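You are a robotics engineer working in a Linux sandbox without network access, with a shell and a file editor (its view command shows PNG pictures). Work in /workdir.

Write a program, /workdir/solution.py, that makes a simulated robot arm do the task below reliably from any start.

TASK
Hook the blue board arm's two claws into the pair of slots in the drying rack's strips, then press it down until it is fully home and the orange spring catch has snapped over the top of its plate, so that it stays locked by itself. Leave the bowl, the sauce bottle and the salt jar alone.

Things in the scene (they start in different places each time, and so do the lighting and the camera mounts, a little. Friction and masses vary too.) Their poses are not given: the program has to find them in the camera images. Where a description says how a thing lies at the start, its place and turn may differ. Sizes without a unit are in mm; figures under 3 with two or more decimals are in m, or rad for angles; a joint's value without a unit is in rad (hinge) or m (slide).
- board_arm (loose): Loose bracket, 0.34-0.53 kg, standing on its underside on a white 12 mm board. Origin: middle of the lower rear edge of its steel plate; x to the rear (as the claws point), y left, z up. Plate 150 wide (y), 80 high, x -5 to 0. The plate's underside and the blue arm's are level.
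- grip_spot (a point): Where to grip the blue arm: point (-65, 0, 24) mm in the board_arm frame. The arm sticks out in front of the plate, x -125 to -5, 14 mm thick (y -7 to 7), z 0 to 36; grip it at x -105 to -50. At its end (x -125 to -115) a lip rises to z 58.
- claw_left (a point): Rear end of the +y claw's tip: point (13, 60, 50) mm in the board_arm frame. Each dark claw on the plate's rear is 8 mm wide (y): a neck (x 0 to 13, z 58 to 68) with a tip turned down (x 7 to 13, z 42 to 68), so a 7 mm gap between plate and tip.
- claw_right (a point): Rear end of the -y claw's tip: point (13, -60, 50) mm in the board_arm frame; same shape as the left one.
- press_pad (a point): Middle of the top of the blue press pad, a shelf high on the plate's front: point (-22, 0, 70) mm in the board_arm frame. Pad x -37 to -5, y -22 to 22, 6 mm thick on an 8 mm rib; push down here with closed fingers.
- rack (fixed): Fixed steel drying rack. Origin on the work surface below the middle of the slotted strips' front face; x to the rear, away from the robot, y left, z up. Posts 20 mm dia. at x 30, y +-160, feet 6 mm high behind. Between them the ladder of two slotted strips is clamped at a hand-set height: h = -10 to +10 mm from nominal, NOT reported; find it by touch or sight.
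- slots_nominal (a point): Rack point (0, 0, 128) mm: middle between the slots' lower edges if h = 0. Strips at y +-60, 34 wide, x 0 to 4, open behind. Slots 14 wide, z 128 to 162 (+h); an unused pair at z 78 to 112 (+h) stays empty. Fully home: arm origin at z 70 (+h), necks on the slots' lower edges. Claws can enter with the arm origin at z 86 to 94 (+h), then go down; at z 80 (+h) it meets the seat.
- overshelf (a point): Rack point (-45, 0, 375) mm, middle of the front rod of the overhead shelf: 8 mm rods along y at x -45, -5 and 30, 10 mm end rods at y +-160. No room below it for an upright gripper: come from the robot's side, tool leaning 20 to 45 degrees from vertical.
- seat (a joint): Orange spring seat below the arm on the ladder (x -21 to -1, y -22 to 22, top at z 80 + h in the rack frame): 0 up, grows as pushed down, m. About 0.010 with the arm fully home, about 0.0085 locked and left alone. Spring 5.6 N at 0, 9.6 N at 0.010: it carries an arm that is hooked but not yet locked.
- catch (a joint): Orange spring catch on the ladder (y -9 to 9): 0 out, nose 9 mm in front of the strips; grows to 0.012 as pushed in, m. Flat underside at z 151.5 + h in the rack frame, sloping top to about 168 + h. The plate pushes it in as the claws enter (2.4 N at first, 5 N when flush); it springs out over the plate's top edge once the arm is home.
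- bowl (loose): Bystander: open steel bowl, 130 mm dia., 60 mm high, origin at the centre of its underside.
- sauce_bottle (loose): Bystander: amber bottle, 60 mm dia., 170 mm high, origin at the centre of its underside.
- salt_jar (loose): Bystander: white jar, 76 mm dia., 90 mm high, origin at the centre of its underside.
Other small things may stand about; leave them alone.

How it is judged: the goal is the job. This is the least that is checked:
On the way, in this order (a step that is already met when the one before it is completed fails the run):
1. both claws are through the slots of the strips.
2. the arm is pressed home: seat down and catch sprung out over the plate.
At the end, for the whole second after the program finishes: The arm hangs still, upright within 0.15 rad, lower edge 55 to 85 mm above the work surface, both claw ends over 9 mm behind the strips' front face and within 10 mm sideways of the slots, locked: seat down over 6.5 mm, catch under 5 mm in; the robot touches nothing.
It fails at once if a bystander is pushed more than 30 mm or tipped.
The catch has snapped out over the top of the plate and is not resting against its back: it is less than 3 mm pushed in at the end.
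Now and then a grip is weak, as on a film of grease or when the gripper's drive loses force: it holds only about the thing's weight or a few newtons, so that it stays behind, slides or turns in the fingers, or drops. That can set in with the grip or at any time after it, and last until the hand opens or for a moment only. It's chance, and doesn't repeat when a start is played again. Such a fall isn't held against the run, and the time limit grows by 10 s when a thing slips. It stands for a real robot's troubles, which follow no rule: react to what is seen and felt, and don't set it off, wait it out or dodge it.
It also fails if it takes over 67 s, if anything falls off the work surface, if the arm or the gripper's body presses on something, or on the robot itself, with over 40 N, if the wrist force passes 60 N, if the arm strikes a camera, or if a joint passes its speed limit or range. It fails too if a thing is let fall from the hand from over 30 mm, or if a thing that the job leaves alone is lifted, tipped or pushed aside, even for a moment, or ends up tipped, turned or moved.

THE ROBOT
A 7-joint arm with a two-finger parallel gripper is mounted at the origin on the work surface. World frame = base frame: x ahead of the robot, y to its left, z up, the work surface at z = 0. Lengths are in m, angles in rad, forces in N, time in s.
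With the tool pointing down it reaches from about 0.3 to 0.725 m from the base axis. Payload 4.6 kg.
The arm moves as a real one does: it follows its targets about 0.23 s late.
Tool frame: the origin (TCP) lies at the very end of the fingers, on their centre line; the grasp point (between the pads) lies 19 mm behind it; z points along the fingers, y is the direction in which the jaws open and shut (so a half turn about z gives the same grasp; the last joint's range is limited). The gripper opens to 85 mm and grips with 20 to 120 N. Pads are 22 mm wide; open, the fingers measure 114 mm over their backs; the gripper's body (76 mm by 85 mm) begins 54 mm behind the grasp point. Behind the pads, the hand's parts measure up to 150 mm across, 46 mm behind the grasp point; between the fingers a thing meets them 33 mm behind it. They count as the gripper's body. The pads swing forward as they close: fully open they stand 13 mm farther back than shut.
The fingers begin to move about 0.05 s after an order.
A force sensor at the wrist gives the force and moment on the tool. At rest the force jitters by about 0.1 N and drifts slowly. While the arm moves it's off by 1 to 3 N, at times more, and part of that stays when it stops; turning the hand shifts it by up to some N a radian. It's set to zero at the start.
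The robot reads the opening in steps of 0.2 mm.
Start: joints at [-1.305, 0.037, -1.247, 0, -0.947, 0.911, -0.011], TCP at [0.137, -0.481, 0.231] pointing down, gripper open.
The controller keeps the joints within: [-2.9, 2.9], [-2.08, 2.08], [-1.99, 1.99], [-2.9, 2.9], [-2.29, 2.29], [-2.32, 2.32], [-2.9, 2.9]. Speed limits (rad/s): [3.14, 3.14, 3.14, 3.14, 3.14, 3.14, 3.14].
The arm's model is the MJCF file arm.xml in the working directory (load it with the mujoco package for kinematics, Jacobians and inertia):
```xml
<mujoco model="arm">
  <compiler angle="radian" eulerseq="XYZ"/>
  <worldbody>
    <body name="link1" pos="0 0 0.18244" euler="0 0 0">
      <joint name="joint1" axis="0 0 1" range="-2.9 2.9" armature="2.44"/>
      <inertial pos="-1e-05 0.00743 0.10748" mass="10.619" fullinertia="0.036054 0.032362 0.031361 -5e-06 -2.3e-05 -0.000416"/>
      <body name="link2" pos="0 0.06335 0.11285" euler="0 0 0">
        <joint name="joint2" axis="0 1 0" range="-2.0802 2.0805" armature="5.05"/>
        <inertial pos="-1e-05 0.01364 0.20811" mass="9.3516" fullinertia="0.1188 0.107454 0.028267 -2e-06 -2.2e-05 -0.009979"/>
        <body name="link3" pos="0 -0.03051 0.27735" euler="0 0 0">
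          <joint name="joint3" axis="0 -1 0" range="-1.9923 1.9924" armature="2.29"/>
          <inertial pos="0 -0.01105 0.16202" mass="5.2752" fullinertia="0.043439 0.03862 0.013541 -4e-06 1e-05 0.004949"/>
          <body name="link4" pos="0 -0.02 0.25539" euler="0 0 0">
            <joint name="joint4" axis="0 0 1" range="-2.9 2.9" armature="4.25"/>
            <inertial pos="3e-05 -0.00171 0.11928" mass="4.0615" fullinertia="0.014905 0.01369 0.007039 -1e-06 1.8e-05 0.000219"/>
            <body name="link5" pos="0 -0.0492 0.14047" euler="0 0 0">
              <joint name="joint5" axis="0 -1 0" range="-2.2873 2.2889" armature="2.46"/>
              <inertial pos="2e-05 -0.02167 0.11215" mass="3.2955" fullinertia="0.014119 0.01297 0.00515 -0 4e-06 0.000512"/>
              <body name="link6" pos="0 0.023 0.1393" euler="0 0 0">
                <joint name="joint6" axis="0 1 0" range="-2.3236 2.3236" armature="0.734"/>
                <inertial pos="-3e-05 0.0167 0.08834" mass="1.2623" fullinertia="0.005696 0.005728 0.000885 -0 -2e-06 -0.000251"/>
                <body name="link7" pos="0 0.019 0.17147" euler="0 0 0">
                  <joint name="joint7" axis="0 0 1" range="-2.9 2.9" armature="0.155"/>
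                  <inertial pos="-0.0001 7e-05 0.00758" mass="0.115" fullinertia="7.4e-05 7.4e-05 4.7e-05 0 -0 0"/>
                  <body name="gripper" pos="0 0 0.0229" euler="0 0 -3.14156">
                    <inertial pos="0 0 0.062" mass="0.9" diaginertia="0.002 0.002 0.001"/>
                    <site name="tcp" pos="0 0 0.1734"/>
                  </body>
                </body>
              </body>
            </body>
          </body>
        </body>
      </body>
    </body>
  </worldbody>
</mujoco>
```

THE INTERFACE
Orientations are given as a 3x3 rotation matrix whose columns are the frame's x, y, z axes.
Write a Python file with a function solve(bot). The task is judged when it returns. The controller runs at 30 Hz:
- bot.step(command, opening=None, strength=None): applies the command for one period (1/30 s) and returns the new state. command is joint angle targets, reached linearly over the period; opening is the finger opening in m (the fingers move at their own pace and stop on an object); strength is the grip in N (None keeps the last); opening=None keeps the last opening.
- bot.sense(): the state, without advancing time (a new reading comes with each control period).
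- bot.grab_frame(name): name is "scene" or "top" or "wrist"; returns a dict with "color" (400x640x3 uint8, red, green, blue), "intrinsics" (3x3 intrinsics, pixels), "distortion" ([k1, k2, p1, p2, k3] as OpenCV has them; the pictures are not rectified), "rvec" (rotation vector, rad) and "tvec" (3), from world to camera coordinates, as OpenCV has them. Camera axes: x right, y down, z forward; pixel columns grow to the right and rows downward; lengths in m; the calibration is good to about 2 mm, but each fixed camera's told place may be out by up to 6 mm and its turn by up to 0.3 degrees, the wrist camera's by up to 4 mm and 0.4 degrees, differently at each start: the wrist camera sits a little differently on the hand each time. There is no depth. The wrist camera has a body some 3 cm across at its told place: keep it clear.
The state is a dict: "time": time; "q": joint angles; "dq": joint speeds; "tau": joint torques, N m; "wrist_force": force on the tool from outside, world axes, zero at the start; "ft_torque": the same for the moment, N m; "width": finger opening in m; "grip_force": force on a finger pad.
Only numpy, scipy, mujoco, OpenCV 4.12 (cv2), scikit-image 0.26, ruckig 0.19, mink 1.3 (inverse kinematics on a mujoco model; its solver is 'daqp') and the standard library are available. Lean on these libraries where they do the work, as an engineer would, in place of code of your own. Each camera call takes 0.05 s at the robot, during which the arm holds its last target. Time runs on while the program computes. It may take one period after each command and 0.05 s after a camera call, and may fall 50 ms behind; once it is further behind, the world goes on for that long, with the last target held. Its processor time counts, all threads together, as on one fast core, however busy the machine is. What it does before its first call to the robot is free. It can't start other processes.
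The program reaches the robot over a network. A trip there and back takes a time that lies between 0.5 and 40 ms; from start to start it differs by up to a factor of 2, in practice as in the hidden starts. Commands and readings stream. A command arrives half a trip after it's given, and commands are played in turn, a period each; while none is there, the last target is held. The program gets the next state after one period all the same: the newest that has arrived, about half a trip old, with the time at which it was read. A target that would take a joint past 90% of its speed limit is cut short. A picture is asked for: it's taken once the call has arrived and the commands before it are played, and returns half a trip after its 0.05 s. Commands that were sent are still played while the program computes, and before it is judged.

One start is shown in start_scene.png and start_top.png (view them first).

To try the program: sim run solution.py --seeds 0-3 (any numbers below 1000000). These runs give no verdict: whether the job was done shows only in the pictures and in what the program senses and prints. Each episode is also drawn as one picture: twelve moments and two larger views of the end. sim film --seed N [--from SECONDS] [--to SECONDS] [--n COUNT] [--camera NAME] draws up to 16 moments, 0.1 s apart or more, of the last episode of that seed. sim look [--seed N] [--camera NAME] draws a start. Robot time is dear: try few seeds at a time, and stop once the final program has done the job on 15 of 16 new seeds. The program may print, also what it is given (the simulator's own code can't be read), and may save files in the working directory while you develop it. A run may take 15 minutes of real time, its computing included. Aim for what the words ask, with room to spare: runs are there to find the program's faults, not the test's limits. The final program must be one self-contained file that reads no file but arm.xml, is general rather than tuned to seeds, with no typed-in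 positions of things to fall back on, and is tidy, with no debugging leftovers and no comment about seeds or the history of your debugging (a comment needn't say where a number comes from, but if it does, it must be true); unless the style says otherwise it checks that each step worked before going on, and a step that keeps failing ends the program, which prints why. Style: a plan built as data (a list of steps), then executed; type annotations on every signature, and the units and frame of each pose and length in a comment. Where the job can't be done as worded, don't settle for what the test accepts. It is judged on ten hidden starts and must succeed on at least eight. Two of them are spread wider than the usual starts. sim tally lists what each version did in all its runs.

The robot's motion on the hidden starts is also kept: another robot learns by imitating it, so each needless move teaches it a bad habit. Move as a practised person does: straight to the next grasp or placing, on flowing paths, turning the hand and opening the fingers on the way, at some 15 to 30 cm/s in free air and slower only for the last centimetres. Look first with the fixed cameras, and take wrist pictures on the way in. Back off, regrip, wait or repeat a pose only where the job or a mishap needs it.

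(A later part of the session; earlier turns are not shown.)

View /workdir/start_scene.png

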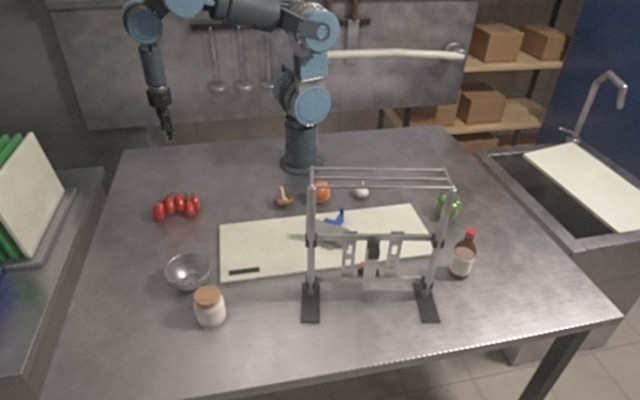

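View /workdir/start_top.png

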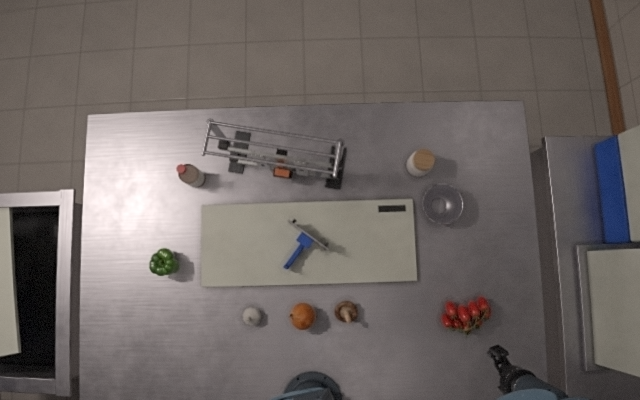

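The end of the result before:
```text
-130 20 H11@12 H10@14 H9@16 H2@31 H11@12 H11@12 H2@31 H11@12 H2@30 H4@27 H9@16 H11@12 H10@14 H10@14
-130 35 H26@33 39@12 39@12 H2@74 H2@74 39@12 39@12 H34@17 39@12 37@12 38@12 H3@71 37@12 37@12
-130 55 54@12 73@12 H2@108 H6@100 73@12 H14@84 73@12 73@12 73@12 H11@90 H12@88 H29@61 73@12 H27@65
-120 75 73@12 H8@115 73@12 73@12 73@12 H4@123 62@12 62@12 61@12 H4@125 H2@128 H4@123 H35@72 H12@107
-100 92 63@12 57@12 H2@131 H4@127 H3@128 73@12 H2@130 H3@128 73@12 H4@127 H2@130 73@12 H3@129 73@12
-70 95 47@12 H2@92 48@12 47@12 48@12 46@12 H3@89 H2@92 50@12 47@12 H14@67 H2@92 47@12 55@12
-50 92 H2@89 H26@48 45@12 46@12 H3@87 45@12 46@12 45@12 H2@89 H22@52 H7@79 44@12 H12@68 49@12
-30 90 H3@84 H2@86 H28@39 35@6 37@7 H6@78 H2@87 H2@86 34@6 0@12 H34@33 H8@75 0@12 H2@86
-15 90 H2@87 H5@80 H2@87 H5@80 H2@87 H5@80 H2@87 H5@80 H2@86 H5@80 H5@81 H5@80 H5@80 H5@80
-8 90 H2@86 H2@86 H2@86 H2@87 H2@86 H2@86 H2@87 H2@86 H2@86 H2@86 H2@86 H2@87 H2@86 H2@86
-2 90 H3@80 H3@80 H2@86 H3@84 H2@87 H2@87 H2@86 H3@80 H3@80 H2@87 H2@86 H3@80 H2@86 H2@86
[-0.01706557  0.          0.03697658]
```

```bash
cd /workdir; python - <<'E'
s=open('solution.py').read()
s=s.replace("import itertools\nfrom dataclasses import dataclass\n","import copy\nimport itertools\nfrom collections import Counter\nfrom dataclasses import dataclass\nfrom functools import partial\n")
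s=s.replace('''    """A step did not work."""
''','''    """A step did not work."""


class Slip(Mishap):
    """The grip has not held."""
''')
s=s.replace('''and z-y-x Euler angles (rad) in its parent frame."""''','''and turns (rad) about z, then x, then y, in its parent frame."""''')
s=s.replace('Rotation.from_euler("ZYX", [yaw, pitch, roll])','Rotation.from_euler("ZXY", [yaw, roll, pitch])')
s=s.replace('.as_euler("ZYX")]','.as_euler("ZXY")[[0, 2, 1]]]')
s=s.replace("pitch=-LEAN, roll=np.pi)","pitch=LEAN, roll=np.pi)")
s=s.replace("BOARD_TOP = 0.012","END_GRASP = (-0.110, 0, 0.033)  # grasp point for a toppled bracket, m, bracket frame\nMIDDLE = (-0.050, 0, 0.045)  # middle of the blue parts, m, bracket frame\nON_CLAWS = 73 * DEG  # pitch of the bracket when it has toppled onto its claws\nBOARD_TOP = 0.012")
s=s.replace('''        return np.where((near < far) & (far > 0), near, np.inf)
''','''        return np.where((near < far) & (far > 0), near, np.inf)

    def distance(self, points: Array) -> Array:
        """Distance (m) from each point (m, body frame) to the nearest box."""
        return np.linalg.norm(points[:, None] - np.clip(points[:, None], self.low, self.high), axis=2).min(1)
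''')
s=s.replace('''FEET = Shape(mirrored((DARK, -19.5, 119.5, 135.5, 184.5, 0, 6)))
''','''FEET = Shape(mirrored((DARK, -19.5, 119.5, 135.5, 184.5, 0, 6)))
# mm, rack frame: shelf, ladder and posts, which the hand must keep clear of
KEEP_OUT = Shape([(HIDDEN, -49, 40, -165, 165, 370, 380), (HIDDEN, 0, 50, -177, 177, 0, 220),
                  *mirrored((HIDDEN, 20, 40, 150, 170, 0, 380))])
# Balls round the gripper, the wrist and the wrist camera: x, y, z, radius; m, tool frame
HAND_BALLS = np.array([(0, 0, -0.09, 0.05), (0, 0, -0.15, 0.05), (0, 0, -0.21, 0.055), (0, 0, -0.25, 0.055),
                       (0, 0, -0.29, 0.06), (0, 0, -0.37, 0.09), (0.083, 0.019, -0.143, 0.03)])
''')
s=s.replace('''    def tint(self, look''','''    def rays(self, pixels: Array) -> Array:
        """Points at a depth of 1 m, camera frame, seen at `pixels`."""
        flat = cv2.undistortPoints(np.asarray(pixels, float).reshape(-1, 1, 2), self.matrix, self.distortion)[:, 0]
        return np.c_[flat, np.ones(len(flat))]

    def tint(self, look''')
a=s.index("    def on_plane(");b=s.index("    def rays(")
s=s[:a]+s[b:]
s=s.replace('''    def tint(self, look''','''    def on_plane(self, pixels: Array, height: float) -> Array:
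        """World points (m) seen at `pixels` on the level plane at world z = `height` (m)."""
        rays, eye = self.rays(pixels) @ self.camera[:3, :3].T, self.camera[:3, 3]
        return eye + rays * (height - eye[2]) / rays[:, 2:]

    def tint(self, look''')
s=s.replace("self.planes[BLUE] if look == BLUE else -self.planes[BLUE]) / self.level","self.planes[BLUE] if look == BLUE else -self.planes[BLUE]) / (self.planes[STEEL] + 20)")
a=s.index("def match(");b=s.index("# ---------------------------------------------------------------------------- estimation")
s=s[:a]+'''def match(picture: Picture, frame: Array, others: Sequence[tuple[Shape, Array]]) -> float:
    """How well the bracket's outline fits near `frame`, 0 to 1; poses in m in the camera frame."""
    line = picture.outline(BRACKET, frame, others)
    score = picture.best_shift(line, picture.pixels(apply(frame, line.points)), 36)[1]
    return score * min(1.0, len(line.points) / 80)


def blue_overlap(picture: Picture, frame: Array, others: Sequence[tuple[Shape, Array]]) -> float:
    """Overlap, 0 to 1, of the blue seen with the blue of the bracket at `frame`; poses in m, camera frame."""
    columns, rows = np.mgrid[0:picture.size[0]:6, 0:picture.size[1]:6].reshape(2, -1)
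    rays = picture.rays(np.c_[columns, rows])
    entry, *hiding = (shape.entry(inv(at)[:3, 3], apply(inv(at), rays)) for shape, at in [(BRACKET, frame), *others])
    depth = entry.min(1)
    expected = np.isfinite(depth) & (BRACKET.look[entry.argmin(1)] == BLUE)
    seen = picture.tint(BLUE)[rows, columns] > TINTED
    clear = np.minimum(depth, 0.16) <= np.hstack(hiding).min(1)
    return float((expected & seen & clear).sum() / max(((expected | seen) & clear).sum(), 1))


'''+s[b:]
s=s.replace("PLAN_CELL = 0.005","TINTED = 0.25  # least tint that counts as a colour\nPLAN_CELL = 0.005")
s=s.replace("RACK_SPREAD = np","""LOOSE_SPREAD = np.array([20 * MM] * 3 + [10 * DEG] * 3)  # bracket frame, after a fall
SLIP_SPREAD = np.array([15 * MM, 0.5 * MM, 15 * MM, 1 * DEG, 10 * DEG, 1 * DEG])  # bracket frame, between the pads
CREEP_SPREAD = np.array([0.3 * MM, 0.05 * MM, 0.3 * MM, 0.05 * DEG, 0.3 * DEG, 0.05 * DEG])  # the same, held firmly
RACK_SPREAD = np""")
a=s.index("    def survey(")
s=s[:a]+'''    def search(self, picture: Picture, guesses: Sequence[Array], spread: Array, hand: Array,
               blockers: Sequence[tuple[Shape, Array]]) -> bool:
        """Find the bracket anew, within `spread` of one of `guesses` (m, framed like `self.bracket`)."""
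        def view(scene: Scene) -> tuple[Array, list[tuple[Shape, Array]]]:
            frames = scene.placed(np.zeros(17), picture.camera, hand)
            return frames[BRACKET], [(LADDER, frames[LADDER])] + [(s, inv(picture.camera) @ at) for s, at in blockers]

        def refine(scene: Scene) -> float:
            for reach in (36, 16, 8, 0):
                scene.forget(BRACKET_PART, spread)
                quality = scene.fit(picture, [BRACKET], reach, hand, blockers, least=0.0)
            return quality * blue_overlap(picture, *view(scene))

        trials = [copy.deepcopy(self) for _ in guesses]
        for trial, guess in zip(trials, guesses):
            trial.bracket = guess
        trials = sorted(trials, key=lambda scene: -match(picture, *view(scene)))[:6]
        scores = [refine(trial) for trial in trials]
        print("  search", np.round(scores, 2), (coords(trials[np.argmax(scores)].bracket) * [1e3, 1e3, 1e3, 57.3, 57.3, 57.3]).round(1))  #DBG
        if max(scores) < 0.42:
            return False
        self.bracket = trials[np.argmax(scores)].bracket
        self.forget(BRACKET_PART, spread / 4)
        self.fit(picture, [BRACKET], 0, hand, blockers)
        return True

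    def attach(self, hand: Array) -> None:
        """The fingers have closed at `hand` (m, world frame); they centre and square the arm."""
        x, _, z, _, pitch, _ = coords(inv(hand) @ self.bracket)
        self.bracket, self.held = pose((x, 0, z), pitch=pitch), True
        self.loosen(BRACKET_PART, np.array([1 * MM, 0, 0.5 * MM, 0, 0.3 * DEG, 0]))
        self.forget(slice(8, 13, 2), np.array([0.3 * MM, 0.2 * DEG, 0.2 * DEG]))  # y, roll, yaw

    def detach(self, hand: Array) -> None:
        """The fingers open at `hand` (m, world frame)."""
        if self.held:
            self.bracket, self.held = hand @ self.bracket, False

'''+s[a:]
s=s.replace('''        quality = (self.fit(picture, [BRACKET], 6, least=0.3), self.fit(picture, [LADDER, FEET], 4, least=0.2))
        print("survey", quality, coords(self.bracket), self.rack)
''','''        quality = min(self.fit(picture, [BRACKET], 6, least=0.4), self.fit(picture, [LADDER, FEET], 4, least=0.4))
        print("survey", round(quality, 2), coords(self.bracket).round(3), self.rack.round(3))  #DBG
''')
s=s.replace('''        self.forget(RACK_PART, RACK_SPREAD)

''','''        self.forget(RACK_PART, RACK_SPREAD)
        if quality < 0.3:
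            raise Mishap("the top camera does not show the bracket and the rack")

''',1)
a=s.index("# ---------------------------------------------------------------------------- motion")
s=s[:a]+'''# ---------------------------------------------------------------------------- motion

class Robot:
    """Moves the hand frame along curves, by differential inverse kinematics."""

    def __init__(self, bot: Any) -> None:
        model = mujoco.MjModel.from_xml_path("arm.xml")
        self.model, self.data = model, mujoco.MjData(model)
        self.configuration = mink.Configuration(model)
        self.reach = mink.FrameTask("tcp", "site", position_cost=1.0, orientation_cost=0.3)
        self.posture = mink.PostureTask(model, np.array([0, 1, 2, 1.5, 1, 1, 0]) * 1e-3, gain=0.01)
        self.posture.set_target(np.array([0, 0, -1.4, 0, -1.4, 0, 0]))
        self.limits = [mink.ConfigurationLimit(model, gain=0.3, min_distance_from_limits=0.02),
                       mink.VelocityLimit(model, {model.joint(i).name: 1.2 for i in range(model.njnt)})]
        self.bot, self.state = bot, bot.sense()
        self.configuration.update(self.state["q"])
        self.target = self.hand  # commanded hand pose, m, world frame
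        self.speed = 0.0  # m/s along the path
        self.opening = self.state["width"]  # m
        self.force_zero = np.zeros(3)  # N, world axes

    @property
    def hand(self) -> Array:
        """Measured hand pose, m, world frame."""
        self.data.qpos[:] = self.state["q"]
        mujoco.mj_kinematics(self.model, self.data)
        tcp = np.eye(4)
        tcp[:3, :3], tcp[:3, 3] = self.data.site_xmat[0].reshape(3, 3), self.data.site_xpos[0]
        return tcp @ inv(TCP)

    @property
    def force(self) -> Array:
        """Force on the tool since the last taring, N, world axes."""
        return self.state["wrist_force"] - self.force_zero

    @property
    def moment(self) -> float:
        """Moment on the tool about the jaw axis, N m; the held bracket's weight adds to it."""
        return float(self.hand[:3, 1] @ self.state["ft_torque"])

    def tare(self) -> None:
        self.force_zero = np.array(self.state["wrist_force"])

    def arrived(self) -> bool:
        return bool(np.linalg.norm((self.hand - self.target)[:3, 3]) < 1.5 * MM)

    def picture(self, name: str) -> Picture:
        return Picture(self.bot.grab_frame(name))

    def command(self, hand: Array) -> None:
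        """Aim at a hand pose (m, world frame) for one period."""
        self.target = hand
        self.reach.set_target(mink.SE3.from_matrix(hand @ TCP))
        for _ in range(2):
            velocity = mink.solve_ik(self.configuration, [self.reach, self.posture], PERIOD, "daqp", 1e-7,
                                     limits=self.limits)
            self.configuration.integrate_inplace(velocity, PERIOD)
        self.state = self.bot.step(self.configuration.q, self.opening, GRIP_FORCE)

    def stop(self) -> None:
        """Make where the hand is its target, so that the lagging arm does not press on."""
        self.speed, self.target = 0.0, self.hand

    def hold(self, seconds: float, until: Callable[[], bool]) -> None:
        """Keep the present target for `seconds`, or less if `until` comes true."""
        for _ in range(round(seconds / PERIOD)):
            if until():
                return
            self.command(self.target)

    def follow(self, path: Callable[[Array], Sequence[Array]], speed: float, end_speed: float,
               watch: Callable[[float], bool]) -> None:
        """Follow a Bezier curve at `speed` (m/s), arriving at `end_speed` (m/s).

        `path` turns the starting hand pose into the curve's other control poses (m, world frame).
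        It is asked anew each period, so the curve tracks the estimates. `watch` is given the
        distance left (m) and stops the hand by returning True.
        """
        def controls() -> Array:
            rows = np.array([coords(frame) for frame in (start, *path(start))])
            rows[:, 3] = np.unwrap(rows[:, 3])
            return rows

        start = self.target
        points, grid = controls(), np.linspace(0, 1, 200)
        steps = np.diff(BPoly(points[:, None], [0, 1])(grid), axis=0) * [1, 1, 1, 0.2, 0.2, 0.2]
        arc = np.r_[0, np.cumsum(np.linalg.norm(steps, axis=1) + 1e-9)]  # m; a radian counts as 0.2 m
        timing, now, then = ruckig.Ruckig(1, PERIOD), ruckig.InputParameter(1), ruckig.OutputParameter(1)
        now.current_position, now.current_velocity = [0.0], [self.speed]
        now.target_position, now.target_velocity = [arc[-1]], [end_speed]
        now.max_velocity, now.max_acceleration, now.max_jerk = [speed], [0.7], [6.0]
        moving = True
        while moving:
            moving = timing.update(now, then) == ruckig.Result.Working
            then.pass_to_input(now)
            done, self.speed = (then.new_position[0], then.new_velocity[0]) if moving else (arc[-1], end_speed)
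            points += 0.3 * (controls() - points)
            at = BPoly(points[:, None], [0, 1])(np.interp(done, arc, grid))
            self.command(pose(at[:3], *at[3:]))
            if watch(arc[-1] - done):
                return self.stop()


# ---------------------------------------------------------------------------- the job

def nothing() -> None:
    """Default for a step's callbacks."""


@dataclass(frozen=True)
class Step:
    """One entry of a plan: set the fingers, follow a path, wait, check."""
    name: str
    path: Optional[Callable[[Array], Sequence[Array]]] = None  # see Robot.follow
    speed: float = 0.25  # m/s
    end_speed: float = 0.0  # m/s, carried into the next step
    opening: Optional[float] = None  # m
    looks: Sequence[tuple[float, Callable[[], None]]] = ()  # what to do at which distance (m) before the path's end
    guard: Callable[[], Optional[bool]] = nothing  # each period on the path: True ends it, or raises a Mishap
    wait: float = 0.0  # s, at most
    until: Callable[[], Optional[bool]] = nothing  # True ends the wait
    check: Callable[[], None] = nothing  # raises a Mishap if the step has not worked


def require(condition: bool, why: str, kind: type[Mishap] = Mishap) -> None:
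    if not condition:
        raise kind(why)


def raised(frame: Array, height: float) -> Array:
    """A pose (m, world frame) moved straight up by `height` (m)."""
    return pose((0, 0, height)) @ frame


def backed(hand: Array, distance: float) -> Array:
    """A hand pose (m, world frame) drawn back along the fingers by `distance` (m)."""
    return hand @ pose(-distance * TOOL_AXIS)


def resting(middle: Array, yaw: float, pitch: float) -> Array:
    """Bracket pose (m, world frame) that touches the board, with MIDDLE over the world point `middle` (m)."""
    turned = pose(yaw=yaw, pitch=pitch)
    turned[:3, 3] = np.r_[(middle - apply(turned, MIDDLE))[:2], BOARD_TOP - apply(turned, BRACKET.points)[:, 2].min()]
    return turned


class Job:
    """Builds plans from what has been seen, and carries them out."""

    def __init__(self, bot: Any) -> None:
        self.robot, self.scene = Robot(bot), Scene()
        self.camera = inv(self.robot.hand) @ self.robot.picture("wrist").camera  # as told, m, hand frame
        self.gripped = np.eye(4)  # bracket pose just after the grip, m, hand frame
        self.grip_height = 0.0  # hand's world z at the grip, m
        self.empty_moment = 0.0  # N m
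        self.bracket_seen = self.rack_seen = False
        self.failures: Counter[str] = Counter()

    # ------------------------------------------------------------ where things are

    @property
    def bracket(self) -> Array:
        """Bracket pose, m, world frame."""
        return self.robot.hand @ self.scene.bracket if self.scene.held else self.scene.bracket

    @property
    def at_ladder(self) -> Array:
        """x, y, z (m) and yaw, pitch, roll (rad) of the bracket in the ladder frame."""
        return coords(inv(self.scene.ladder) @ self.bracket)

    @property
    def felt(self) -> Array:
        """Force on the tool since the last taring, N, ladder axes."""
        return self.scene.ladder[:3, :3].T @ self.robot.force

    def hooked(self) -> bool:
        """Whether both claw tips are through their slots and down behind the strips."""
        tips = apply(inv(self.scene.ladder) @ self.bracket, [(0.010, 0.06, 0.042), (0.010, -0.06, 0.042)])
        return bool((tips[:, 0] > 0.004).all() and (abs(abs(tips[:, 1]) - 0.06) < 0.007).all()
                    and (abs(tips[:, 2] - 0.118) < 0.010).all())

    def hand_at(self, x: float, z: float) -> Array:
        """Hand pose (m, world frame) that holds the bracket upright at x, z (m, ladder frame)."""
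        return self.scene.ladder @ pose((x, 0, z)) @ inv(self.scene.bracket)

    def away_from_rack(self, frame: Array, excess: float) -> Array:
        """A pose (m, world frame) moved towards the robot's side of the rack by `excess` (m), if that is positive."""
        return pose(-max(excess, 0.0) * self.scene.ladder[:3, 0]) @ frame

    def clear_of_rack(self, hand: Array) -> bool:
        """Whether gripper, wrist and camera keep clear of the rack at a hand pose (m, world frame)."""
        balls = apply(inv(self.scene.ladder) @ raised(hand, self.scene.rack[2]) @ TCP, HAND_BALLS[:, :3])
        return bool((KEEP_OUT.distance(balls) > HAND_BALLS[:, 3]).all())

    def grasp(self) -> Optional[Array]:
        """The planned grasp, or else the nearest usable one on the arm's end; hand pose, m, bracket frame."""
        pitch = coords(self.bracket)[4]
        options = [GRASP] if pitch < 15 * DEG else []
        options += [pose(END_GRASP, pitch=LEAN - lean - pitch)
                    for lean in np.arange(max(30 * DEG - pitch, -20 * DEG), 46 * DEG, 3 * DEG)]
        return next((option for option in options
                     if all(self.clear_of_rack(backed(self.bracket @ option, d)) for d in (0, 0.03, 0.06))), None)

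    # ------------------------------------------------------------ looking

    def snapshot(self) -> tuple[Picture, Array, list[tuple[Shape, Array]]]:
        """A wrist picture, and the hand's and the fingers' poses (m, world frame) when it was taken."""
        picture = self.robot.picture("wrist")
        hand = picture.camera @ inv(self.camera)
        return picture, hand, [(fingers(self.robot.state["width"]), hand @ TCP)]

    def look_at_bracket(self, search: int) -> None:
        picture, hand, blockers = self.snapshot()
        quality = self.scene.fit(picture, [BRACKET], search if self.bracket_seen else 32, hand, blockers)
        self.bracket_seen |= quality >= 0.5
        print("  bracket", round(quality, 2), (coords(self.bracket) * [1e3, 1e3, 1e3, 57.3, 57.3, 57.3]).round(1))  #DBG

    def find_in_hand(self, picture: Picture, hand: Array, blockers: Sequence[tuple[Shape, Array]]) -> bool:
        """Find the bracket between the pads; `hand` and `blockers` in m, world frame."""
        guesses = [pose(slide * TOOL_AXIS, pitch=turn * DEG) @ self.gripped
                   for slide in (0, 0.012, 0.025, 0.04, 0.06) for turn in range(-20, 71, 10)]
        return self.scene.search(picture, guesses, SLIP_SPREAD, hand, blockers)

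    def confirm_grip(self, picture: Picture, hand: Array, blockers: Sequence[tuple[Shape, Array]]) -> None:
        """Check that the bracket sits as it was gripped; `hand` and `blockers` in m, world frame."""
        scene = self.scene
        scene.loosen(BRACKET_PART, CREEP_SPREAD)
        quality = scene.fit(picture, [BRACKET], 0, hand, blockers, least=0.6)
        if quality < 0.6:
            require(scene.search(picture, [scene.bracket], SLIP_SPREAD, hand, blockers), "the bracket has slipped", Slip)
        moved = apply(scene.bracket, BRACKET.points) - apply(self.gripped, BRACKET.points)
        print("  grip", round(quality, 2), round(np.linalg.norm(moved, axis=1).max() * 1e3, 1), end="")  #DBG
        require(np.linalg.norm(moved, axis=1).max() < 3.5 * MM, "the bracket has shifted in the fingers", Slip)

    def look_at_grip(self) -> None:
        self.confirm_grip(*self.snapshot())

    def look_at_rack(self) -> None:
        picture, hand, blockers = self.snapshot()
        self.confirm_grip(picture, hand, blockers)
        if not self.rack_seen:
            self.scene.forget(RACK_PART, RACK_SPREAD)
        quality = self.scene.fit(picture, [LADDER, FEET], 0 if self.rack_seen else 44, hand, blockers, least=0.6)
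        self.rack_seen = quality >= 0.6
        print("  rack", round(quality, 2), (self.scene.rack * [1e3, 1e3, 1e3, 57.3]).round(1), (self.at_ladder[:3] * 1e3).round(1))  #DBG

    def catch_is_out(self, picture: Picture) -> bool:
        """Whether the catch's nose shows orange in front of the plate's top edge."""
        nose = np.array([(x, y, 0.153) for x in (-0.0072, -0.0062) for y in (-0.005, 0, 0.005)])  # m, ladder frame
        pixels = picture.pixels(apply(self.scene.placed(np.zeros(17), picture.camera, np.eye(4))[LADDER], nose))
        print("  catch", sample(picture.tint(ORANGE), pixels[None]).round(2))  #DBG
        return bool(np.median(sample(picture.tint(ORANGE), pixels[None])) > TINTED)

    def find_bracket(self) -> None:
        """Find the bracket wherever it has come to rest."""
        picture, hand, blockers = self.snapshot()
        last = coords(self.bracket)
        pixels = np.argwhere(picture.tint(BLUE)[::4, ::4] > TINTED)[:, ::-1] * 4
        require(len(pixels) > 20, "the wrist camera does not show the bracket")
        guesses = [self.bracket, self.scene.ladder @ pose((0, 0, SEAT_Z))]
        for turn, pitch in itertools.product(range(-60, 61, 12), (-30, -15, 0, 15, 30, 45, 60, 73, 88)):
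            height = apply(resting(np.zeros(3), 0, pitch * DEG), MIDDLE)[2]
            middle = picture.on_plane(pixels.mean(0), height)[0]
            guesses.append(resting(middle, last[3] + turn * DEG, pitch * DEG))
        self.bracket_seen = self.scene.search(picture, guesses, LOOSE_SPREAD, hand, blockers)
        require(self.bracket_seen, "the bracket's pose cannot be made out")

    # ------------------------------------------------------------ guards and checks

    def note_empty_hand(self) -> None:
        require(self.bracket_seen, "the wrist camera did not find the bracket")
        self.empty_moment = self.robot.moment

    def gripping(self) -> bool:
        return self.robot.state["grip_force"] > GRIP_FORCE / 2

    def arm_between_pads(self) -> bool:
        return 0.009 < self.robot.state["width"] < 0.018

    def take_hold(self) -> None:
        require(self.arm_between_pads(), "the fingers have not closed on the arm")
        self.scene.attach(self.robot.hand)
        self.gripped, self.grip_height = self.scene.bracket, self.robot.hand[2, 3]
        self.guard_grip()
        picture, hand, blockers = self.snapshot()
        quality = self.scene.fit(picture, [BRACKET], 24, hand, blockers)
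        print("  hold", round(quality, 2), (coords(inv(self.scene.bracket)) * [1e3, 1e3, 1e3, 57.3, 57.3, 57.3]).round(1))  #DBG
        require(quality >= 0.5, "the bracket is not where it was gripped", Slip)
        self.gripped = self.scene.bracket

    def guard_grip(self) -> None:
        require(self.arm_between_pads(), "the bracket has dropped", Slip)
        require(self.gripping(), "the grip has lost its force", Slip)

    def guard_load(self) -> None:
        self.guard_grip()
        if self.robot.hand[2, 3] > self.grip_height + 3 * MM:
            require(self.robot.moment - self.empty_moment > 0.15, "the bracket's weight has left the hand", Slip)

    def check_lined_up(self) -> None:
        require(self.rack_seen, "the wrist camera did not find the slots")
        self.robot.tare()

    def guard_entry(self) -> bool:
        self.guard_grip()
        return self.felt[0] < -11

    def check_through(self) -> None:
        self.look_at_grip()
        print("  through", (self.at_ladder[:3] * 1e3).round(1), self.felt.round(1))  #DBG
        require(self.at_ladder[0] > -3 * MM, "the claws have not gone through the slots")

    def guard_press(self) -> bool:
        self.guard_grip()
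        return self.felt[2] > (16 if self.at_ladder[2] < HOME_Z + 0.7 * MM else 23)

    def check_home(self) -> None:
        print("  home", (self.at_ladder[:3] * 1e3).round(1), self.felt.round(1))  #DBG
        picture, hand, blockers = self.snapshot()
        if not self.catch_is_out(picture):
            self.confirm_grip(picture, hand, blockers)
            raise Mishap("the catch has not snapped over the plate")

    def check_locked(self) -> None:
        picture, hand, blockers = self.snapshot()
        self.scene.loosen(BRACKET_PART, SLIP_SPREAD / 4)
        found = self.scene.fit(picture, [BRACKET], 16, hand, blockers) >= 0.5
        print("  locked", found, (self.at_ladder * [1e3, 1e3, 1e3, 57.3, 57.3, 57.3]).round(1))  #DBG
        require(found and self.hooked() and self.catch_is_out(picture), "the bracket has not stayed locked")

    # ------------------------------------------------------------ plans

    def plan_pick(self, grasp: Array) -> list[Step]:
        """Steps that end with the bracket gripped at `grasp` (hand pose, m, bracket frame)."""
        def above(distance: float) -> Array:
            return backed(self.scene.bracket @ grasp, distance)

        def swing(start: Array) -> list[Array]:
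            if np.linalg.norm((start - above(0))[:3, 3]) < 0.28:
                return [raised(above(0.07), 0.03), above(0.06)]
            half = (coords(start) + coords(above(0.2))) / 2
            half[:2] *= 0.52 / np.hypot(*half[:2])  # m from the base axis: bends the path round the robot
            return [pose(half[:3], *half[3:]), above(0.2), above(0.2), above(0.08)]

        offset = coords(inv(above(0)) @ self.robot.hand)
        astride = abs(offset[1]) < 0.012 and np.linalg.norm(offset[:3]) < 0.03 and abs(offset[3:]).max() < 15 * DEG
        approach = [
            Step("reach over the bracket", swing, speed=0.3, end_speed=0.12, opening=OPEN,
                 looks=[(0.04, partial(self.look_at_bracket, 8))]),
            Step("come down round the arm", lambda start: [above(0.035), above(0.015), above(0)], speed=0.15,
                 looks=[(0.06, partial(self.look_at_bracket, 6))],
                 wait=0.5, until=self.robot.arrived, check=self.note_empty_hand),
        ] if not astride else [
            Step("settle round the arm", lambda start: [above(0)], speed=0.08, opening=OPEN,
                 wait=0.5, until=self.robot.arrived, check=self.note_empty_hand),
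        ]
        return approach + [Step("grip the arm", opening=0.0, wait=0.8, until=self.gripping, check=self.take_hold)]

    def lift_off(self, start: Array) -> Array:
        """First control pose of a lift from hand pose `start`: up, and out from under the seat (m, world frame)."""
        nearest = apply(inv(self.scene.ladder) @ start @ self.scene.bracket, BRACKET.points)[:, 0].max()
        return self.away_from_rack(raised(start, 0.05), min(nearest + 0.045, 0.05))

    def plan_hook(self, in_front: bool) -> list[Step]:
        """Steps that put the held bracket's claws through the slots; `in_front` if it is at the slots already."""
        def carry(start: Array) -> list[Array]:
            x, _, z, *_ = coords(inv(self.scene.ladder) @ start @ self.scene.bracket)
            if in_front:
                return [self.hand_at(x, max(z, ENTRY_Z))] * 2 + [self.hand_at(-0.08, ENTRY_Z)] * 2
            turn_in = self.hand_at(np.clip(x, -0.13, -0.095), ENTRY_Z + 0.004)
            return [self.lift_off(start), turn_in, turn_in, self.hand_at(-0.065, ENTRY_Z + 0.004)]

        return [
            Step("draw back from the slots", carry, speed=0.08, guard=self.guard_grip) if in_front else
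            Step("carry to the rack", carry, speed=0.22, end_speed=0.06, guard=self.guard_load),
            Step("line up with the slots", lambda start: [self.hand_at(x, ENTRY_Z) for x in (-0.045, -0.033, -0.02)],
                 speed=0.06, end_speed=0.02, guard=self.guard_load,
                 looks=[(0.042, self.look_at_rack), (0.026, self.look_at_rack), (0.010, self.look_at_rack)],
                 check=self.check_lined_up),
            Step("put the claws through", lambda start: [self.hand_at(-0.015, ENTRY_Z), self.hand_at(FLUSH_X, ENTRY_Z)],
                 speed=0.02, guard=self.guard_entry, wait=0.25,
                 until=lambda: self.at_ladder[0] > -2.2 * MM or self.guard_entry(), check=self.check_through),
        ]

    def plan_press(self) -> list[Step]:
        """Steps that press the held, hooked bracket home and leave it."""
        def down(start: Array) -> list[Array]:
            z = coords(inv(self.scene.ladder) @ start @ self.scene.bracket)[2]
            return [self.hand_at(FLUSH_X, z), self.hand_at(FLUSH_X, z), self.hand_at(FLUSH_X, HOME_Z + 0.002)]

        return [
            Step("lower onto the seat", down, speed=0.025, end_speed=0.01, guard=self.guard_press,
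                 check=lambda: require(self.felt[2] < 23, "the claws catch on the slots' edges")),
            Step("press home", lambda start: [self.hand_at(FLUSH_X, HOME_Z - 0.005)], speed=0.01,
                 guard=self.guard_press, wait=0.3, until=self.guard_press, check=self.check_home),
            self.let_go(),
            Step("leave the bracket", lambda start: [backed(start, 0.06)], speed=0.2, check=self.check_locked),
        ]

    def let_go(self) -> Step:
        return Step("let go", opening=OPEN, wait=0.6, until=lambda: self.robot.state["width"] > 0.024,
                    check=lambda: self.scene.detach(self.robot.hand))

    def lower(self, path: Callable[[Array], Sequence[Array]]) -> list[Step]:
        """Steps that follow `path` (hand poses, m, world frame) down until the bracket stands, and let go."""
        return [Step("set the bracket down", path, speed=0.03, guard=lambda: self.robot.force[2] > 8), self.let_go()]

    def plan_righting(self, grasp: Array) -> list[Step]:
        """Steps that stand a toppled bracket up, gripped at `grasp` (hand pose, m, bracket frame).

        It is turned sideways, where the hand has room to lean. If even that lean is not enough,
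        it is laid on its claws there, to be gripped again from a better side.
        """
        spot = apply(self.scene.ladder, (-0.19, 0, 0))  # m, world frame
        yaw = np.arctan2(spot[1], spot[0]) + np.copysign(65 * DEG, spot[1])
        tilt = max(LEAN - coords(grasp)[4] - 60 * DEG, 0.0)
        goal = resting(spot, yaw, tilt if tilt < 14 * DEG else ON_CLAWS)  # bracket pose, m, world frame

        def turn_over(start: Array) -> list[Array]:
            end = goal @ inv(self.scene.bracket)
            high = raised(end, 0.18 - end[2, 3])
            return [self.lift_off(start), pose(high[:3, 3], *coords(start)[3:]), high, high, raised(end, 0.012)]

        return [Step("turn the bracket over", turn_over, speed=0.18, end_speed=0.03, guard=self.guard_grip,
                     check=self.robot.tare),
                *self.lower(lambda start: [raised(start, -0.03)]), *self.plan_find()]

    def plan_put_down(self) -> list[Step]:
        """Steps that get a bracket that is loose in the fingers onto the board."""
        x, _, z, _, pitch, _ = self.at_ladder
        lowest = apply(self.bracket, BRACKET.points)[:, 2].min()
        yaw = coords(self.robot.hand)[3]
        standing = pose(np.r_[self.bracket[:2, 3], BOARD_TOP], yaw)  # bracket pose, m, world frame
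        if lowest < BOARD_TOP + 0.004 and pitch > 30 * DEG:
            return [self.let_go()]
        if lowest > BOARD_TOP + 0.004:
            standing = self.away_from_rack(standing, x + 0.12)
        turn = np.clip(coords(self.scene.bracket)[4], -10 * DEG, 10 * DEG)
        end = standing @ pose(inv(self.scene.bracket)[:3, 3], pitch=-turn)  # hand pose, m, world frame
        gap = BOARD_TOP + 0.010 - apply(end @ self.scene.bracket, BRACKET.points)[:, 2].min()
        near = raised(end, min(gap, self.robot.hand[2, 3] - end[2, 3]))

        def descend(start: Array) -> list[Array]:
            return [pose(np.r_[near[:2, 3], start[2, 3]], *coords(near)[3:])] * 2 + [near]

        return [Step("bring the bracket down", descend, speed=0.15, check=self.robot.tare),
                *self.lower(lambda start: [raised(end, -0.003)])]

    def plan_find(self) -> list[Step]:
        """Steps that take the open hand up to where the wrist camera finds the bracket."""
        def rise(start: Array) -> list[Array]:
            further = 0.03 * self.failures["look for the bracket"]
            view = backed(pose(np.r_[self.bracket[:2, 3], 0.04], coords(start)[3]) @ GRASP, 0.14 + further)
            view = self.away_from_rack(view, (inv(self.scene.ladder) @ view)[0, 3] + 0.14 + further)
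            return [raised(backed(start, 0.05), 0.02), raised(view, 0.02), view]

        return [Step("look for the bracket", rise, speed=0.2, opening=0.07, wait=0.5, until=self.robot.arrived,
                     check=self.find_bracket)]

    def plan_from_rest(self) -> list[Step]:
        """The plan for a bracket that has been seen and is not in the hand."""
        grasp = self.grasp()
        require(grasp is not None and abs(coords(self.bracket)[5]) < 40 * DEG, "the bracket lies where it cannot be gripped")
        if grasp is not GRASP:
            return self.plan_pick(grasp) + self.plan_righting(grasp)
        x, y, z, *_ = self.at_ladder
        hook = [] if self.hooked() else self.plan_hook(in_front=x > -0.025 and abs(y) < 0.01 and z > 0.06)
        return self.plan_pick(grasp) + hook + self.plan_press()

    def plan_after(self, mishap: Mishap) -> list[Step]:
        """The plan that makes good a mishap, from what the fingers and the wrist camera now say."""
        robot, scene = self.robot, self.scene
        robot.stop()
        robot.hold(0.4, nothing)
        if not (scene.held and self.arm_between_pads()):
            return [self.let_go(), *self.plan_find()]
        planned_grasp = abs(coords(self.gripped)[4]) < 5 * DEG
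        if planned_grasp and not isinstance(mishap, Slip) and self.at_ladder[0] > -0.07 and self.at_ladder[2] > 0.06:
            self.rack_seen &= self.hooked()
            return self.plan_press() if self.hooked() else self.plan_hook(in_front=True) + self.plan_press()
        self.find_in_hand(*self.snapshot())
        release = [self.let_go()] if self.hooked() else self.plan_put_down()
        return release + [Step("see how the bracket stands", wait=0.3, check=self.find_nearby)]

    def find_nearby(self) -> None:
        """Find the bracket close to where it was let go."""
        picture, hand, blockers = self.snapshot()
        x, y, _, yaw, _, _ = coords(self.bracket)
        guesses = [self.bracket, pose((x, y, BOARD_TOP), yaw), self.scene.ladder @ pose((0, 0, SEAT_Z))]
        self.bracket_seen = self.scene.search(picture, guesses, LOOSE_SPREAD / 2, hand, blockers)
        require(self.bracket_seen, "the bracket has not stayed where it was let go")

    # ------------------------------------------------------------ execution

    def execute(self, step: Step) -> None:
        """Carry out one step; raises a Mishap if it does not work."""
        robot, looks = self.robot, list(step.looks)

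        def watch(left: float) -> bool:
            require(np.linalg.norm(robot.state["wrist_force"]) < BUMP_FORCE, "the hand has run into something")
            if looks and left <= looks[0][0]:
                looks.pop(0)[1]()
            return bool(step.guard())

        if step.opening is not None:
            robot.opening = step.opening
        if step.path:
            robot.follow(step.path, step.speed, step.end_speed, watch)
        robot.hold(step.wait, step.until)
        step.check()

    def run(self) -> None:
        """Execute plans until the bracket is locked; raises a Mishap if a step keeps failing."""
        self.scene.survey(self.robot.picture("top"))
        plan = self.plan_from_rest()
        while True:
            try:
                for step in plan:
                    print(round(self.robot.state["time"], 2), step.name)  #DBG
                    self.execute(step)
            except Mishap as mishap:
                print(f"{self.robot.state['time']:.1f} s, {step.name}: {mishap}")
                self.failures[step.name] += 1
                require(self.failures[step.name] < MAX_FAILURES, f"'{step.name}' keeps failing: {mishap}")
                plan = self.plan_after(mishap)
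                continue
            if step.check == self.check_locked:
                return
            plan = self.plan_from_rest()


def solve(bot: Any) -> None:
    np.set_printoptions(suppress=True, linewidth=200)  #DBG
    job = Job(bot)
    try:
        job.run()
        print("The bracket is home and the catch is out over its plate.")
    except Mishap as mishap:
        job.robot.stop()
        job.robot.hold(0.3, nothing)
        print(f"Giving up: {mishap}")
'''
s=s.replace("# ---------------------------------------------------------------------------- shapes","""FLUSH_X = -0.0006  # bracket origin, m, ladder frame; the claws can go down from -0.003 to 0
OPEN = 0.05  # m, finger opening round the arm
GRIP_FORCE = 110.0  # N
BUMP_FORCE = 36.0  # N at the wrist that stops any move
MAX_FAILURES = 4  # of one step

# ---------------------------------------------------------------------------- shapes""").replace("ladder frame\n\nFLUSH","ladder frame\nFLUSH")
open('dev/work.py','w').write(s)
E
cat > dev/build.sh <<'E'
#!/bin/sh
# solution.py = dev/work.py without its debug prints
grep -v '#DBG' /workdir/dev/work.py > /workdir/solution.py
E
chmod +x dev/build.sh; sed -i "s#/workdir/solution.py#/workdir/dev/work.py#" dev/mk.py; dev/build.sh; python dev/t2.py | tail -1; python dev/mk.py; sim run dev/run.py --seeds 41,13,36,7 
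```

```text
survey time 0.28873737800000043
seed 41: ran (12.23 s, 0.31 s of it while the program computed)
  peaks (forces smoothed over 0.04 s; joint_speed as a share of its limit): {'wrist_N': 35.42, 'joint_speed': 0.28}
  printed:
    /workdir/dev/logs/16279174968.pkl
    survey 0.85 [ 0.55   0.017  0.012  0.337 -0.    -0.   ] [0.694 0.006 0.    0.128]
    0.0 reach over the bracket
      bracket 0.73 [553.9  15.5  12.1  19.3   0.    0. ]
    3.37 come down round the arm
      bracket 0.75 [554.2  16.1  12.1  19.2   0.    0. ]
    4.48 grip the arm
      hold 0.94 [-58.3  -0.   24.9   0.   -0.1   0. ]
    4.85 carry to the rack
    5.97 line up with the slots
      grip 0.69 0.1  rack 0.83 [698.3   4.3   0.4   7.1] [-86.8   2.9  92. ]
      grip 0.77 0.4  rack 0.85 [698.3   4.3   0.5   7.1] [-63.1   1.9  92.1]
      grip 0.77 0.4  rack 0.84 [698.3   4.3   0.7   7.1] [-43.8   0.6  90.5]
    7.04 put the claws through
      grip 0.89 0.3  through [-2.1  0.1 89.5] [-4.5 -0.6 -0.4]
    8.24 lower onto the seat
    9.16 press home
      home [ 0.3 -0.2 69.5] [-15.5  -1.7  16.1]
      catch [[0.38 0.35 0.35 0.53 0.53 0.53]]
    9.79 let go
    10.03 leave the bracket
      locked True [ 0.1 -0.5 70.6  0.1 -0.1 -0.2]
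      catch [[0.4  0.41 0.41 0.48 0.49 0.49]]
    The bracket is home and the catch is out over its plate.
seed 13: ran (13.64 s, 0.31 s of it while the program computed)
  peaks (forces smoothed over 0.04 s; joint_speed as a share of its limit): {'wrist_N': 36.01, 'joint_speed': 0.22}
  printed:
    /workdir/dev/logs/16279263036.pkl
    survey 0.9 [0.584 0.259 0.012 0.37  0.    0.   ] [ 0.713 -0.053  0.    -0.099]
    0.0 reach over the bracket
      bracket 0.83 [578.1 250.2  12.   20.3  -0.    0. ]
    4.04 come down round the arm
      bracket 0.88 [577.6 249.6  12.1  20.3  -0.    0. ]
    5.14 grip the arm
      hold 0.95 [-57.8   0.1  25.2  -0.   -0.1  -0. ]
    5.47 carry to the rack
    7.44 line up with the slots
      grip 0.8 0.0  rack 1.0 [704.6 -59.1   2.2  -6. ] [-73.4   9.6  91.3]
      grip 0.7 0.2  rack 0.98 [704.7 -59.    2.5  -5.9] [-52.9   5.3  90.4]
      grip 0.75 0.3  rack 0.97 [704.8 -58.9   2.5  -5.9] [-40.6   1.5  89.9]
    8.48 put the claws through
      grip 0.74 0.7  through [-2.   0.  89.4] [-3.9  0.   0.3]
    9.68 lower onto the seat
    10.59 press home
      home [ 0.3  0.1 69.3] [-15.8  -0.8  19.6]
      catch [[0.36 0.35 0.34 0.53 0.52 0.51]]
    11.22 let go
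    11.46 leave the bracket
      locked True [ 0.4  0.  69.9  0.1 -0.3  0. ]
      catch [[0.36 0.37 0.38 0.46 0.47 0.46]]
    The bracket is home and the catch is out over its plate.
seed 36: ran (12.14 s, 0.32 s of it while the program computed)
  peaks (forces smoothed over 0.04 s; joint_speed as a share of its limit): {'wrist_N': 36.57, 'joint_speed': 0.25}
  printed:
    /workdir/dev/logs/16279246505.pkl
    survey 0.88 [ 0.49  -0.183  0.012 -0.325 -0.    -0.   ] [ 0.715  0.01   0.    -0.038]
    0.0 reach over the bracket
      bracket 0.83 [ 493.1 -181.5   12.   -18.7   -0.     0. ]
    2.75 come down round the arm
      bracket 0.84 [ 492.1 -182.7   12.   -18.9   -0.     0. ]
    3.85 grip the arm
      hold 0.97 [-58.    0.2  25.3  -0.1  -0.1  -0. ]
    4.18 carry to the rack
    5.88 line up with the slots
      grip 0.68 0.4  rack 0.88 [717.2  11.6   0.4  -2.8] [-85.9  -6.   93.4]
      grip 0.86 0.3  rack 0.83 [717.   11.7   0.8  -2.8] [-60.9  -1.9  91.9]
      grip 0.91 0.4  rack 0.86 [717.   11.7   0.9  -2.8] [-42.9  -0.5  90.3]
    6.92 put the claws through
      grip 0.94 0.5  through [-2.  -0.  89.4] [-4.2 -0.  -0.5]
    8.12 lower onto the seat
    9.03 press home
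      home [ 0.3  0.3 69. ] [-17.4  -1.4  17.7]
      catch [[0.47 0.46 0.4  0.52 0.51 0.48]]
    9.73 let go
    9.97 leave the bracket
      locked True [ 0.1  0.4 69.9  0.1 -0.1  0.2]
      catch [[0.54 0.51 0.48 0.49 0.5  0.49]]
    The bracket is home and the catch is out over its plate.
seed 7: ran (12.82 s, 0.51 s of it while the program computed)
  peaks (forces smoothed over 0.04 s; joint_speed as a share of its limit): {'wrist_N': 35.58, 'joint_speed': 0.31}
  printed:
    /workdir/dev/logs/16279463038.pkl
    survey 0.94 [ 0.555 -0.096  0.012 -0.585 -0.    -0.   ] [ 0.685  0.137 -0.    -0.104]
    0.0 reach over the bracket
      bracket 0.82 [554.  -92.7  12.  -33.9   0.    0. ]
    3.11 come down round the arm
      bracket 0.73 [554.5 -93.2  12.  -34.   -0.    0. ]
    4.22 grip the arm
      hold 0.89 [-58.6  -0.1  25.2   0.    0.    0. ]
    4.58 carry to the rack
    6.3 line up with the slots
      search [0.66] [ 58.5  -0.1 -26.3   0.    0.2  -0.5]
      grip 0.57 1.9  rack 0.83 [686.8 138.   -9.6  -6.7] [-79.   -9.4 101.4]
      grip 0.77 1.7  rack 0.88 [687.  138.1  -9.6  -6.7] [-58.9  -2.4  99.6]
      grip 0.88 1.6  rack 0.87 [687.2 138.2  -9.5  -6.6] [-43.1  -0.9  93. ]
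    7.57 put the claws through
      grip 0.97 1.6  through [-2.  -0.  89.7] [-4.4 -0.3 -0.7]
    8.77 lower onto the seat
    9.68 press home
      home [ 0.2  0.2 68.7] [-15.8   0.4  19.2]
      catch [[0.39 0.37 0.32 0.5  0.48 0.49]]
    10.38 let go
    10.62 leave the bracket
      locked True [ 0.1  0.5 70.3  0.  -0.1  0. ]
      catch [[0.41 0.33 0.37 0.47 0.47 0.47]]
    The bracket is home and the catch is out over its plate.
seed 7 drawn, picture: /workdir/pics/film_11_7.png
seed 13 drawn, picture: /workdir/pics/film_11_13.png
seed 36 drawn, picture: /workdir/pics/film_11_36.png
seed 41 drawn, picture: /workdir/pics/film_11_41.png
4 run
```

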